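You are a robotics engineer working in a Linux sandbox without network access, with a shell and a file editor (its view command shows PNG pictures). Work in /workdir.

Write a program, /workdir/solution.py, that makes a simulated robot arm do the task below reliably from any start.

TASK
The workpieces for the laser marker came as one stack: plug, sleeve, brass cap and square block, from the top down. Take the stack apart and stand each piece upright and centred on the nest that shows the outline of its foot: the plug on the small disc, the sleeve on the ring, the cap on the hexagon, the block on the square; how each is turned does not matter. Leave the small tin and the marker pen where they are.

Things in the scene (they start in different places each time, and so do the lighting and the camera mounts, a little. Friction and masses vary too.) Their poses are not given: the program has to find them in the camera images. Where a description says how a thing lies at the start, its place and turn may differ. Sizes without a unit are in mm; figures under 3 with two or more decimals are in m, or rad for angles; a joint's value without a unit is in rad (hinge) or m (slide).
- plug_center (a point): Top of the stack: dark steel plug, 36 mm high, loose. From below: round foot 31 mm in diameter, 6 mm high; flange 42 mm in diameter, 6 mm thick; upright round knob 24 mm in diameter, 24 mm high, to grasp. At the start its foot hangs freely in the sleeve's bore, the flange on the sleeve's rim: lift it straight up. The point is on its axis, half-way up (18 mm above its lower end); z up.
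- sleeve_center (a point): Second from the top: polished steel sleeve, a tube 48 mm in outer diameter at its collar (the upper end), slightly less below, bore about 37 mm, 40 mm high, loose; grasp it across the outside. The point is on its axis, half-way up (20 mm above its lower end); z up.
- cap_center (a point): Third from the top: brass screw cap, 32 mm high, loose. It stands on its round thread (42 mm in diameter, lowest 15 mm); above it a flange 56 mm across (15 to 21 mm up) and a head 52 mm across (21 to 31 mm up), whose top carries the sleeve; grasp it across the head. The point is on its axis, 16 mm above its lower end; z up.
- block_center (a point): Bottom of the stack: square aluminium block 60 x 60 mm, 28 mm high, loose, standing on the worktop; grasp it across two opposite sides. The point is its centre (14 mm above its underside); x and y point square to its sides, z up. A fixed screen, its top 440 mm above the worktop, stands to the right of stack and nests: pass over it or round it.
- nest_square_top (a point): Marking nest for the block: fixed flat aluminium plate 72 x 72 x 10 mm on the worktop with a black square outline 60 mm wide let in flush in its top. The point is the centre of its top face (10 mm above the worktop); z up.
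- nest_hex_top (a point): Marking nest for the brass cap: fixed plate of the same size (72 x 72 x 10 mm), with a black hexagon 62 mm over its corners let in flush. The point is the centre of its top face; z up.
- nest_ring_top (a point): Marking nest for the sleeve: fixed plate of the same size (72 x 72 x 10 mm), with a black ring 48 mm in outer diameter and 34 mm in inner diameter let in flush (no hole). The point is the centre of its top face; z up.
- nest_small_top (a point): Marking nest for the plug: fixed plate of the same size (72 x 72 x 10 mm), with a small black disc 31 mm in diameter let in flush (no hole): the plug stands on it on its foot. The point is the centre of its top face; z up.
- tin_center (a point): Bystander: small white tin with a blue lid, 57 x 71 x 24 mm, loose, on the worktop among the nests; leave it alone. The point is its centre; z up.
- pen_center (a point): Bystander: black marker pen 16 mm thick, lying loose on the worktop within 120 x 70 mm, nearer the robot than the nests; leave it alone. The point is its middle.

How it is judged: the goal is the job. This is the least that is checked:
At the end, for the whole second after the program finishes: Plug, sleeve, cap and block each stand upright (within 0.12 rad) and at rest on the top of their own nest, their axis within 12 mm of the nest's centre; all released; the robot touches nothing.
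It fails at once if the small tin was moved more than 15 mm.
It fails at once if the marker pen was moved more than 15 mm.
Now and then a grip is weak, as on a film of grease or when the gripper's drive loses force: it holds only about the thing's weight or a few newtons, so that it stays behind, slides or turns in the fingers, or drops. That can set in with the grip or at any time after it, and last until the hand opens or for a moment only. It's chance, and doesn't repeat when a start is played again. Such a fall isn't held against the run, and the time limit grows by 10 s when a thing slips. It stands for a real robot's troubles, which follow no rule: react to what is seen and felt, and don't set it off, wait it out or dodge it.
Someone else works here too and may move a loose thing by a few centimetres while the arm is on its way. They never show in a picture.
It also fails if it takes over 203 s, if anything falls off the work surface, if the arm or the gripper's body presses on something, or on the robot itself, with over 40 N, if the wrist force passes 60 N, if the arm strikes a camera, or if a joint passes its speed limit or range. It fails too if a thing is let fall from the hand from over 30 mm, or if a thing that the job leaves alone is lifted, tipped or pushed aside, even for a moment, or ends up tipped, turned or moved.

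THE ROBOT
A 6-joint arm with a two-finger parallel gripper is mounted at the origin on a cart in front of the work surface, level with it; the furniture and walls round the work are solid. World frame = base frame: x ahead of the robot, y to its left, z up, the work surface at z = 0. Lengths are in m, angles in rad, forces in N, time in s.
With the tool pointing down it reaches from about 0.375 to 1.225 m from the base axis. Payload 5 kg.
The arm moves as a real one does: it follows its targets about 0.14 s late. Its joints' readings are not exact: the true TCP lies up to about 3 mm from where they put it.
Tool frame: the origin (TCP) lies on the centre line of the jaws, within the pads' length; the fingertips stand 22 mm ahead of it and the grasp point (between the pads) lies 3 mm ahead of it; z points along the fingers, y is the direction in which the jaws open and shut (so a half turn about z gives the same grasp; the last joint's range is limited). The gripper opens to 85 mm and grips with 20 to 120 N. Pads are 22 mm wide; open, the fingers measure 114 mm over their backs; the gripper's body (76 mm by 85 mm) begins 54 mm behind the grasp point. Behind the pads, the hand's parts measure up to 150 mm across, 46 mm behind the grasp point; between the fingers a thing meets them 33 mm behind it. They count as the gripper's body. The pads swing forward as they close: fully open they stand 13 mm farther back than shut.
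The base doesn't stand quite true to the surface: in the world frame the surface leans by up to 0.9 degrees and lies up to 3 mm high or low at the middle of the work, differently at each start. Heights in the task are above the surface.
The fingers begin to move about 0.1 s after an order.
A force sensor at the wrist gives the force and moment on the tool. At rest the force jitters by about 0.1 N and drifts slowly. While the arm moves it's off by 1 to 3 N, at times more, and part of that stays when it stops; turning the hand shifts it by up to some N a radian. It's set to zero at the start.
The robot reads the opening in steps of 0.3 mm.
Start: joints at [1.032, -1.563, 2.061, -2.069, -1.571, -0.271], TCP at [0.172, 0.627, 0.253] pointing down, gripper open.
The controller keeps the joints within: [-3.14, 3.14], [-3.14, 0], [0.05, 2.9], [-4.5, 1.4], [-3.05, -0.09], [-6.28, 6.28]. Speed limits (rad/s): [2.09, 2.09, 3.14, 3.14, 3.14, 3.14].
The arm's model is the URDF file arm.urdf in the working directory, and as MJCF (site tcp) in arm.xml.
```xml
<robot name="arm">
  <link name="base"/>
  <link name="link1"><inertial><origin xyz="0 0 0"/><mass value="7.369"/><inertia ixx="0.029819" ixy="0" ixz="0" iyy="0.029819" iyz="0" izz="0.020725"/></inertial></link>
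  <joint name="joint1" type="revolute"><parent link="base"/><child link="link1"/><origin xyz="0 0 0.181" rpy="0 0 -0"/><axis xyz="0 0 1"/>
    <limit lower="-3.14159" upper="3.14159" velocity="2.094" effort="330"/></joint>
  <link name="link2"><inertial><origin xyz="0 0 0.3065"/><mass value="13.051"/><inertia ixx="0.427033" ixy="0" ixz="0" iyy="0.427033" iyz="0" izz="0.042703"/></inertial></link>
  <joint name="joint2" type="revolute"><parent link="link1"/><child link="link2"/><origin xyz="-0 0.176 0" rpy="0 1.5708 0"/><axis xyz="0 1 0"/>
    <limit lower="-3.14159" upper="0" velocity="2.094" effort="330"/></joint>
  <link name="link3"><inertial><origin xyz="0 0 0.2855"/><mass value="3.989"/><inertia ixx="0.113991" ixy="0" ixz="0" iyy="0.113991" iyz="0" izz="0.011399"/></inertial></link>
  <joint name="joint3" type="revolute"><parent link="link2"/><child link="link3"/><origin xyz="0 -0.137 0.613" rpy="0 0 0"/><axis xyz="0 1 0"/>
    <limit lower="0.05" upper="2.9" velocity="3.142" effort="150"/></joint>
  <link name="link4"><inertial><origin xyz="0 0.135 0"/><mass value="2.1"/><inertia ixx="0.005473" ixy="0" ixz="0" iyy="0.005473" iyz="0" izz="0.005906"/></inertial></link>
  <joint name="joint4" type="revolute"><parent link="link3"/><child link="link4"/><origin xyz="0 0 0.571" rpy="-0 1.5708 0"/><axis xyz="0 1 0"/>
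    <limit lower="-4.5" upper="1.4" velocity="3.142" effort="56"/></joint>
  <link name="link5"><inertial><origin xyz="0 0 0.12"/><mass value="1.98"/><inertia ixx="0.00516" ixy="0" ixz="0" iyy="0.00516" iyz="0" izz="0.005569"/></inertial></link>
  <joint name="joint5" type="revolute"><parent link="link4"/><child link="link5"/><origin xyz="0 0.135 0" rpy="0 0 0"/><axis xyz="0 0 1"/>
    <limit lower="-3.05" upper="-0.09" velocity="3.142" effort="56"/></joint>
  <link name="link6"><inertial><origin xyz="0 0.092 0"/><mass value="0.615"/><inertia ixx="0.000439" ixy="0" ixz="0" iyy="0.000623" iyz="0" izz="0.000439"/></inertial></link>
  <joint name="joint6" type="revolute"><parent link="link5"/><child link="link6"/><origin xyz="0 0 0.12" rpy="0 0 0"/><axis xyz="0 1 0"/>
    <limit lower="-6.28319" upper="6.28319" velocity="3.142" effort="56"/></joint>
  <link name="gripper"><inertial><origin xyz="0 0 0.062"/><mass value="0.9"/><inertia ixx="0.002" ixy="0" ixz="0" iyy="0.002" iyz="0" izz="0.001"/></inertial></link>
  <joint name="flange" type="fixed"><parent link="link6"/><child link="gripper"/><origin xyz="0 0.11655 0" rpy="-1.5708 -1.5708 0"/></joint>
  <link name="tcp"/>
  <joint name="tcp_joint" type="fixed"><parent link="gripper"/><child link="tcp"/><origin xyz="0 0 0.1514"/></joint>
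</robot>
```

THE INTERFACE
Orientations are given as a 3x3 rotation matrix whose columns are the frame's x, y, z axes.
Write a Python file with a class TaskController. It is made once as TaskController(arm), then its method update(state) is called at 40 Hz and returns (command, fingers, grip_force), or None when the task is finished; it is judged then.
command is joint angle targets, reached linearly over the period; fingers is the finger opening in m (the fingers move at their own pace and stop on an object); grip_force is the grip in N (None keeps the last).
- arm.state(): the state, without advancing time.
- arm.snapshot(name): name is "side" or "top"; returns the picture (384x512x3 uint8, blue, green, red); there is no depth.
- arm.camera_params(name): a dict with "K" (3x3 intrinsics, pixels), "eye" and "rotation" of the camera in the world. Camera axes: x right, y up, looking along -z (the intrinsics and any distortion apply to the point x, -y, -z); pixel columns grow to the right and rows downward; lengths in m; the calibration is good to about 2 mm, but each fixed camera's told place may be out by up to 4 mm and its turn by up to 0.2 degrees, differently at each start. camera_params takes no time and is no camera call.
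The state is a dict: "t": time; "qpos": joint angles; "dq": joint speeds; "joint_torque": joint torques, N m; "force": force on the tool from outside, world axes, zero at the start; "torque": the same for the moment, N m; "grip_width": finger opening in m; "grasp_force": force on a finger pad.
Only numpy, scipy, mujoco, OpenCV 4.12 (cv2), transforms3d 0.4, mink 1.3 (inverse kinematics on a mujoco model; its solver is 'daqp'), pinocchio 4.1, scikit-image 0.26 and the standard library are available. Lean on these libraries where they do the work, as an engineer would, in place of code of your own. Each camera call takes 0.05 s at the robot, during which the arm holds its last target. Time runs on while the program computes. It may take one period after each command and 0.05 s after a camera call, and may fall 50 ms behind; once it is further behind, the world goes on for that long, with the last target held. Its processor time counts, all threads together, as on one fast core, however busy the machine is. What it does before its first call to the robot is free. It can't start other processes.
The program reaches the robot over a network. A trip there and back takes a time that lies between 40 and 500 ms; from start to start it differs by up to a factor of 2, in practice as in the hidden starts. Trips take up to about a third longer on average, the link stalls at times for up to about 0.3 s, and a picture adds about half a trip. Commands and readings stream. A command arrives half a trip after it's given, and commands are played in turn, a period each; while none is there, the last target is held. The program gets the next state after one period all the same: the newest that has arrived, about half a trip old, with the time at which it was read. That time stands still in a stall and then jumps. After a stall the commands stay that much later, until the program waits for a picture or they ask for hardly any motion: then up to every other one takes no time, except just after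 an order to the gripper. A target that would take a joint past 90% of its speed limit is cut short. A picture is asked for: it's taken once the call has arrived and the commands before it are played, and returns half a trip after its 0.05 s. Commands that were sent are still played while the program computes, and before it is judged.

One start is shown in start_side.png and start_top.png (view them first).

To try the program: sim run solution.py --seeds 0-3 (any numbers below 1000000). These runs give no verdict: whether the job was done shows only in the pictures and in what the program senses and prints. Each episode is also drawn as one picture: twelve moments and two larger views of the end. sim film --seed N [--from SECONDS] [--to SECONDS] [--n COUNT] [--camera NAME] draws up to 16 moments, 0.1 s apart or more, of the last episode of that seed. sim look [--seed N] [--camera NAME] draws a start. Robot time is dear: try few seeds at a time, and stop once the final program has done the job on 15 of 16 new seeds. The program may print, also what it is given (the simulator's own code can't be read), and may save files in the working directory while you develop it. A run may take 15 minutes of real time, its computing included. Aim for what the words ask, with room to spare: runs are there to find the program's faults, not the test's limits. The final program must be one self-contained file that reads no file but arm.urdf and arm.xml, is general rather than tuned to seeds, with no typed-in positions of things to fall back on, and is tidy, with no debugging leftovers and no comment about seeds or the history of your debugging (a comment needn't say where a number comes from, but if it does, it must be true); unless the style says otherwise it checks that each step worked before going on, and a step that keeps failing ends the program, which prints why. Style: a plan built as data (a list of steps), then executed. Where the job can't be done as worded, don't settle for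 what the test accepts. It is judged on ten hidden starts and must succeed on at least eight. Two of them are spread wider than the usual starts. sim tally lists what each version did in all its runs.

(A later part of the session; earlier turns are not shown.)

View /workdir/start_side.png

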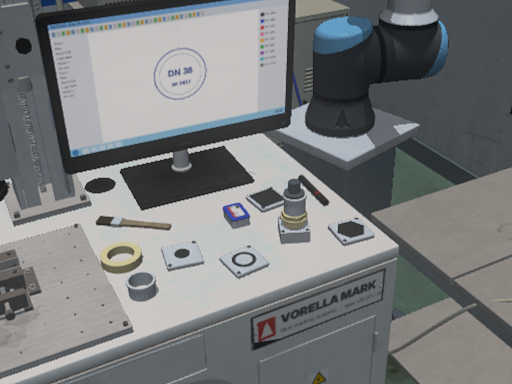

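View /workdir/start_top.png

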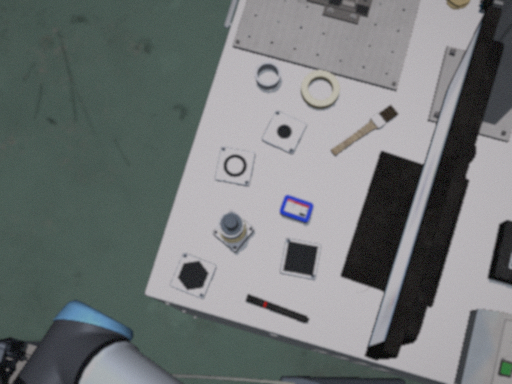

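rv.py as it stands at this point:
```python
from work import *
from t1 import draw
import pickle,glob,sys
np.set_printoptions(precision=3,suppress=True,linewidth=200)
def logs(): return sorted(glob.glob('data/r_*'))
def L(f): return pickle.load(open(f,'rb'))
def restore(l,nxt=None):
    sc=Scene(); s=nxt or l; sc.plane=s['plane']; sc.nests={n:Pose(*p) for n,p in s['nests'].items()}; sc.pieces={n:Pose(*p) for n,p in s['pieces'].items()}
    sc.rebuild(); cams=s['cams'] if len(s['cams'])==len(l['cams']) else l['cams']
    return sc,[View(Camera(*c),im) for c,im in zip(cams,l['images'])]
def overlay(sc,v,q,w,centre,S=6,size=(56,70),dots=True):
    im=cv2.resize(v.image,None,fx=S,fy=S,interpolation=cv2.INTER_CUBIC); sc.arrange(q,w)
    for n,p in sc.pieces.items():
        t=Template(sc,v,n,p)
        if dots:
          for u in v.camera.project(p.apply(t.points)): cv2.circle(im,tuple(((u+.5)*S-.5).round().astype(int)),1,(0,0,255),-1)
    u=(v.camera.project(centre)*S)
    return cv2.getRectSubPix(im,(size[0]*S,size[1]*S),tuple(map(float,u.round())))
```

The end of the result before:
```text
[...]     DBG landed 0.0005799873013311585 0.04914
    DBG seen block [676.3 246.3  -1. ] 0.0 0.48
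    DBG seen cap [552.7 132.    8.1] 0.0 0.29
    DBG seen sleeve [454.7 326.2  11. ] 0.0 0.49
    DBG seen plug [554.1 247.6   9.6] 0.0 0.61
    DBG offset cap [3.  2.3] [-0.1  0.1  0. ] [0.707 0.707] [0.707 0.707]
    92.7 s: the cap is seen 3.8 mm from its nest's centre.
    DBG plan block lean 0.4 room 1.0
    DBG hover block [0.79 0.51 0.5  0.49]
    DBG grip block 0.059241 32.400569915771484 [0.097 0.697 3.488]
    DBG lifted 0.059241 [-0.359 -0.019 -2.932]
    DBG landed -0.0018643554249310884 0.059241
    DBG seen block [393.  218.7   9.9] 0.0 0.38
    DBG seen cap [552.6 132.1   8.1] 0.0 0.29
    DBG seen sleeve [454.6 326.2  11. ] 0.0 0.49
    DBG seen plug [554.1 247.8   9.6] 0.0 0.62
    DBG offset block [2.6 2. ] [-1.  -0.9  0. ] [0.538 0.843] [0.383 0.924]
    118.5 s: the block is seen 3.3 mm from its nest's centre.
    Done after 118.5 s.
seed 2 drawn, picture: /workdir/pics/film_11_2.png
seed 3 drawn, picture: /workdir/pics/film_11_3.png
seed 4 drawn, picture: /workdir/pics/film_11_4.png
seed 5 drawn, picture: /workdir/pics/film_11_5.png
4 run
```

```bash
cd /workdir; cat > pl.py <<'E'
from rv import *
def plot(f,t0,t1,W=1900,H=130):
    S=np.array(L(f)['states']); S=S[(S[:,0]>t0)&(S[:,0]<t1)]; k=Kinematics()
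    P=np.array([k.forward(s[1:7]).p for s in S]); rows=[]
    for name,y in (('z',P[:,2]*1e3),('x',P[:,0]*1e3),('fz',np.clip(S[:,15],-8,8)),('w',S[:,16]*1e3),('gf',S[:,17])):
        im=np.full((H,W,3),255,np.uint8); lo,hi=y.min(),y.max()+1e-6
        for t in range(int(t0),int(t1)+1):
            x=int((t-t0)/(t1-t0)*W); cv2.line(im,(x,0),(x,H),(220,220,220)); cv2.putText(im,str(t),(x,H-2),0,.35,(0,0,0))
        cv2.polylines(im,[np.c_[(S[:,0]-t0)/(t1-t0)*W,H-10-(y-lo)/(hi-lo)*(H-20)].astype(np.int32)],False,(200,0,0))
        cv2.putText(im,'%s %.1f..%.1f'%(name,lo,hi),(0,14),0,.5,(0,0,200)); rows.append(im)
    return np.vstack(rows)
E
python - <<'E'
from pl import *
cv2.imwrite('a.png',np.vstack([np.hstack([plot('data/r_1799217730782129491.pkl',72,85,950),plot('data/r_1799217730782107400.pkl',75,90,950)]),np.hstack([plot('data/r_1799217730840574530.pkl',61,74,950),plot('data/r_1799217730840574530.pkl',79,92,950)])]))
R=[];R2=[]
for f in logs():
    l=L(f)['looks'][-1]; sc,vs=restore(l)
    R.append(np.hstack([overlay(sc,v,l['q'],.085,sc.pieces['cap'].p+.015*UP,S=5,size=(40,44),dots=False) for v in vs]))
    R2.append(np.hstack([overlay(sc,v,l['q'],.085,sc.pieces['cap'].p+.015*UP,S=5,size=(40,44)) for v in vs]))
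cv2.imwrite('b.png',np.vstack([np.hstack(R),np.hstack(R2)]))
E
sim film --seed 5 --from 65 --to 73 --n 12
```

View /workdir/a.png

View /workdir/b.png

```text
picture: /workdir/pics/part_0_5.png
```

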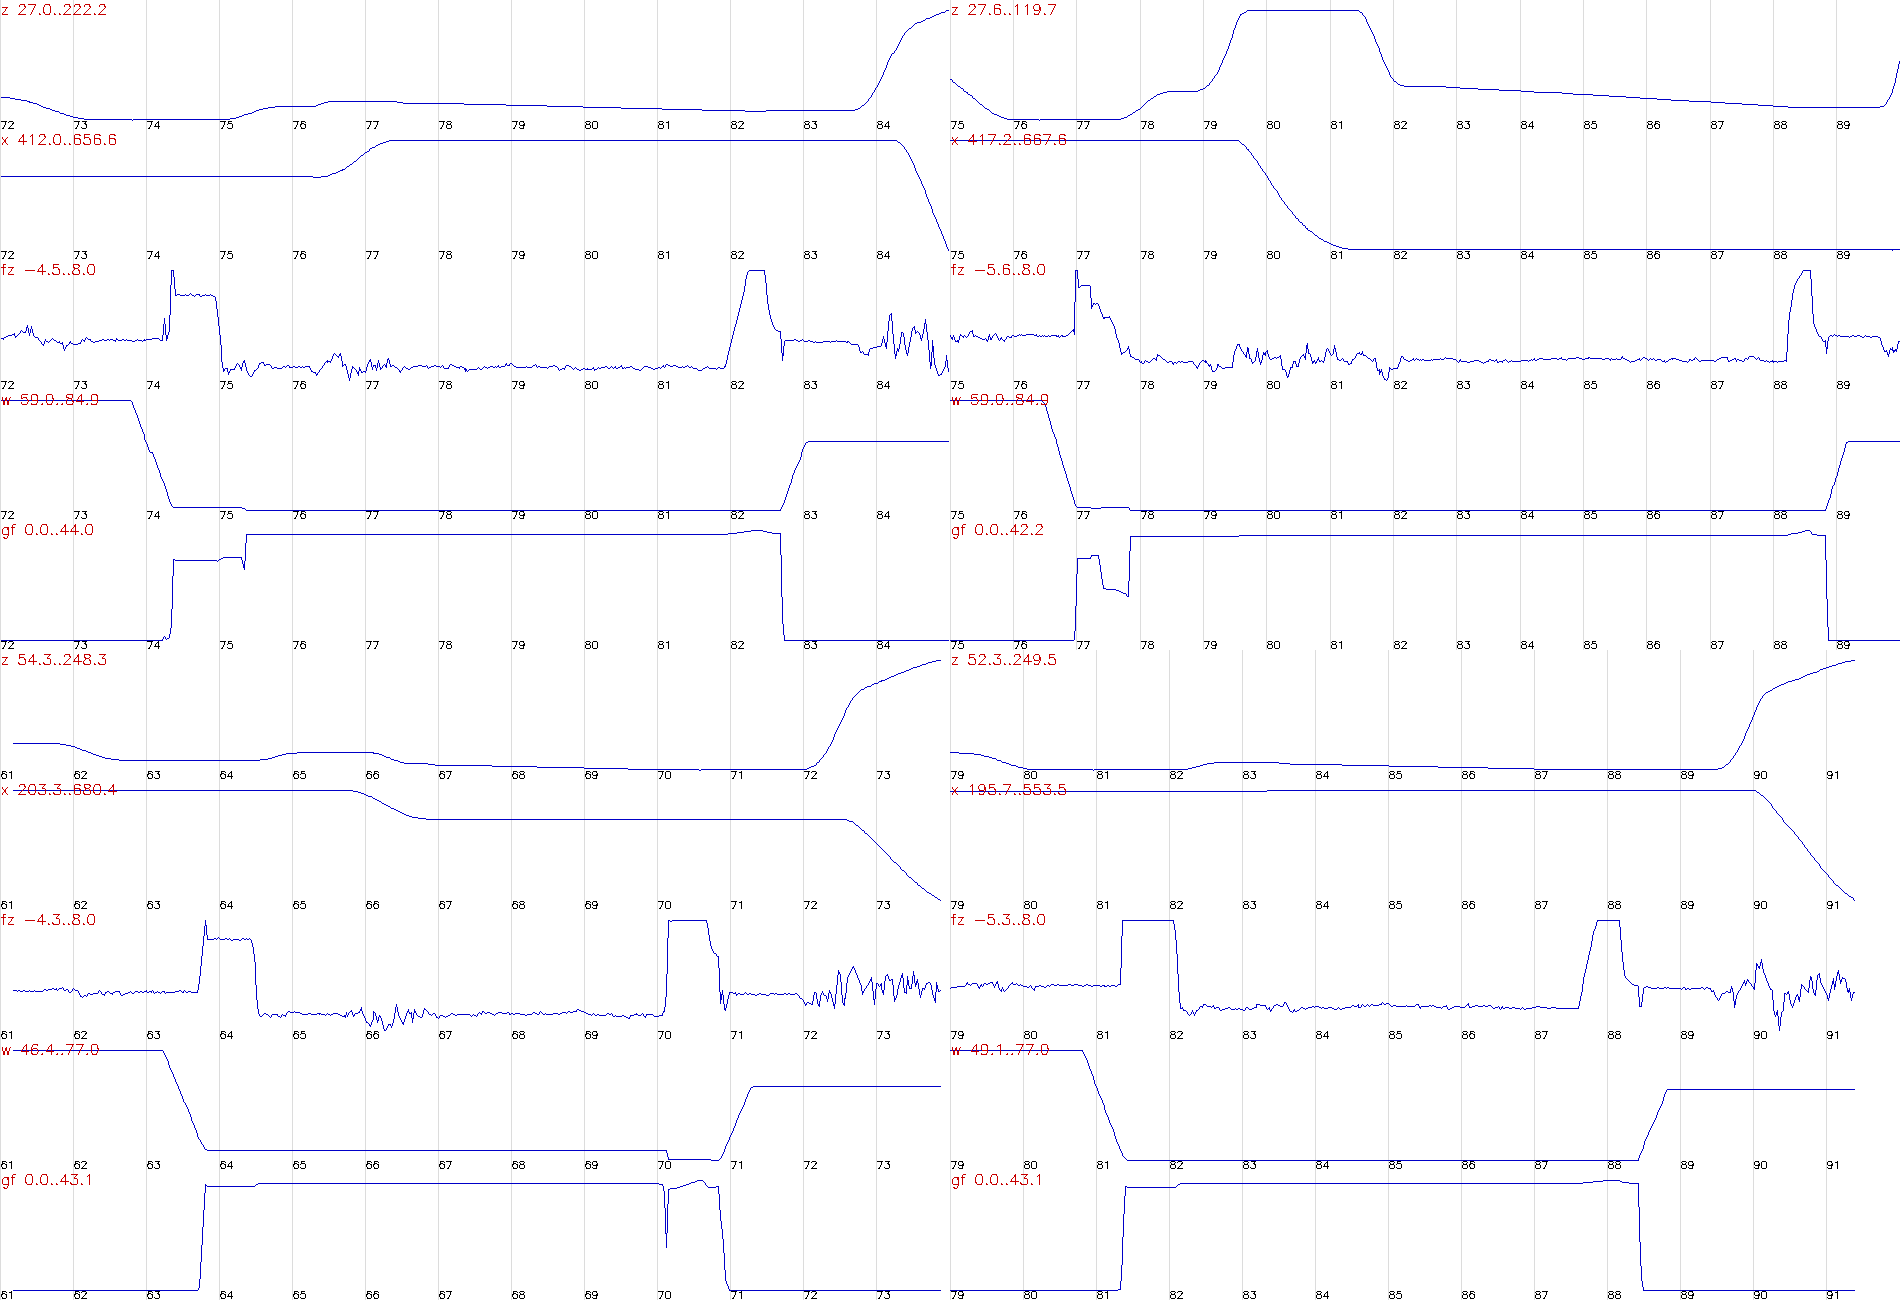

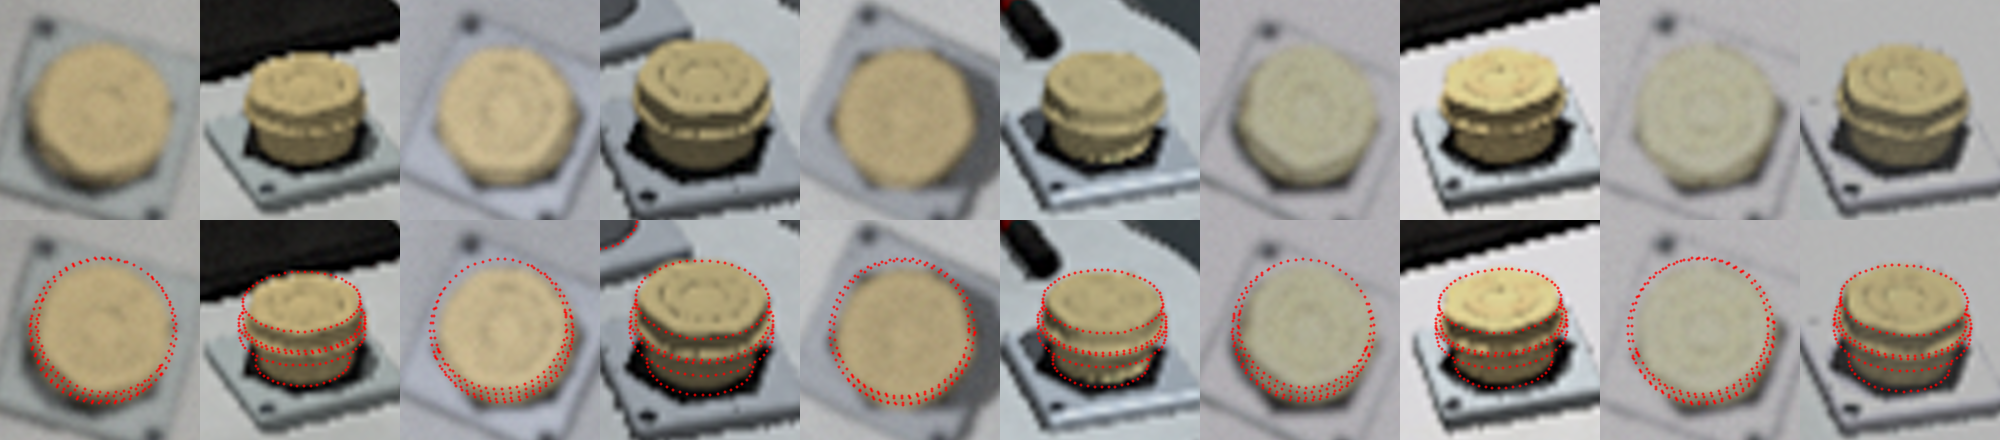

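View /workdir/pics/part_0_5.png

```bash
cd /workdir; sim tally; cat > t4.py <<'E'
from rv import *
import work,dataclasses
cases=[]
for f in logs():
    ls=[l for l in L(f)['looks']]
    for l in ls[2:]:
        if len(l['images'])==2: cases.append(l)
def ev(name,cases):
    out=[]
    for sc,vs,l in cases:
        p,s=track(sc,vs,l['q'],name); sc.arrange(l['q'],.085,**{name:p})
        a=[Matcher(sc,[v],name,p).refine(p,SLIDE) for v in vs]
        out.append([s,a[0][1],a[1][1],*(a[0][0].p-a[1][0].p)[:2]*1e3])
    o=np.array(out); return 'mean',o.mean(0),'min',o[:,0].min().round(2),'rms',np.sqrt((o[:,3:]**2).sum(1).mean()).round(2)
C=[(*restore(l),l) for l in cases]
def sub(name):
    return [c for c in C if not any(o!=name and np.linalg.norm((c[0].pieces[o].p-c[0].pieces[name].p)[:2])<.02 and c[0].pieces[o].p[2]>c[0].pieces[name].p[2] for o in PIECES)]
if __name__=='__main__':
  for name,variants in {'cap':[((.021,0,.015),(f,.015,.021),(h,.021,t)) for f,h,t in [(.028,.026,.031),(.028,.0245,.031),(.027,.0245,.031),(.026,.024,.031),(.026,.023,.031),(.025,.023,.031),(.026,.024,.030)]],
     'sleeve':[((b,0,z),(c,z,.04)) for b,z,c in [(.0225,.036,.024),(.0215,.036,.024),(.0215,.036,.023),(.0215,.034,.023),(.0205,.036,.023)]],
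     'plug':[PIECES['plug'].tiers],'block':[PIECES['block'].tiers,((.029,0,.028),)]}.items():
    old=PIECES[name]
    for t in variants:
        PIECES[name]=dataclasses.replace(old,tiers=t); S=sub(name)[::2]
        for c in S: c[0].rebuild()
        print(name,t,*ev(name,S))
    PIECES[name]=old
E
OMP_NUM_THREADS=1 python t4.py
```

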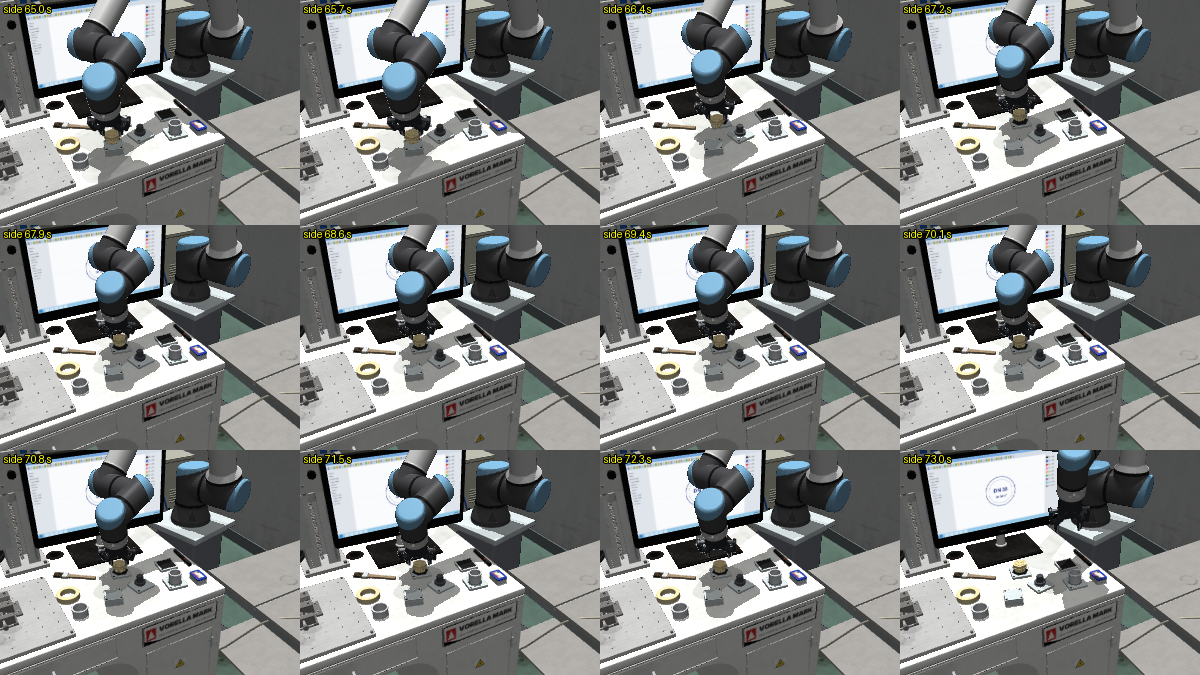

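```text
version 1, probe.py: 6 runs, on seeds 0-5; peak wrist force 0 N, highest fall 0 mm, largest shift of a thing to be left alone 0 mm
version 2, dev.py: 1 runs, on seeds 1; peak wrist force 46 N, highest fall 0 mm, largest shift of a thing to be left alone 0 mm
version 3, dev.py: 4 runs, on seeds 2-5; peak wrist force 38 N, highest fall 0 mm, largest shift of a thing to be left alone 0 mm
The program as it stands hasn't run.
cap ((0.021, 0, 0.015), (0.028, 0.015, 0.021), (0.026, 0.021, 0.031)) mean [ 0.351  0.338  0.393  1.205 -1.025] min 0.22 rms 3.76
cap ((0.021, 0, 0.015), (0.028, 0.015, 0.021), (0.0245, 0.021, 0.031)) mean [0.366 0.347 0.406 1.978 0.334] min 0.24 rms 3.06
cap ((0.021, 0, 0.015), (0.027, 0.015, 0.021), (0.0245, 0.021, 0.031)) mean [0.407 0.393 0.449 2.432 0.84 ] min 0.28 rms 3.09
cap ((0.021, 0, 0.015), (0.026, 0.015, 0.021), (0.024, 0.021, 0.031)) mean [0.439 0.43  0.489 2.945 1.274] min 0.3 rms 3.72
cap ((0.021, 0, 0.015), (0.026, 0.015, 0.021), (0.023, 0.021, 0.031)) mean [0.416 0.391 0.463 2.201 1.75 ] min 0.29 rms 3.29
cap ((0.021, 0, 0.015), (0.025, 0.015, 0.021), (0.023, 0.021, 0.031)) mean [0.439 0.421 0.472 2.002 1.061] min 0.3 rms 2.95
cap ((0.021, 0, 0.015), (0.026, 0.015, 0.021), (0.024, 0.021, 0.03)) mean [0.445 0.433 0.518 3.232 1.56 ] min 0.31 rms 4.04
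sleeve ((0.0225, 0, 0.036), (0.024, 0.036, 0.04)) mean [ 0.487  0.509  0.534 -2.852 -1.773] min 0.45 rms 3.96
sleeve ((0.0215, 0, 0.036), (0.024, 0.036, 0.04)) mean [ 0.479  0.52   0.522 -4.243 -1.03 ] min 0.44 rms 5.11
sleeve ((0.0215, 0, 0.036), (0.023, 0.036, 0.04)) mean [ 0.491  0.536  0.529 -3.951 -1.735] min 0.46 rms 5.06
sleeve ((0.0215, 0, 0.034), (0.023, 0.034, 0.04)) mean [ 0.476  0.534  0.487 -3.232 -1.683] min 0.46 rms 5.1
sleeve ((0.0205, 0, 0.036), (0.023, 0.036, 0.04)) mean [ 0.482  0.534  0.504 -3.829 -1.437] min 0.46 rms 4.99
plug ((0.0155, 0, 0.006), (0.021, 0.006, 0.012), (0.012, 0.012, 0.036)) mean [ 0.543  0.53   0.599 -2.127 -0.706] min 0.5 rms 2.82
block ((0.03, 0, 0.028),) mean [ 0.407  0.377  0.449 -0.517 -0.779] min 0.33 rms 1.52
block ((0.029, 0, 0.028),) mean [ 0.394  0.385  0.427 -1.483 -1.006] min 0.35 rms 1.95
```

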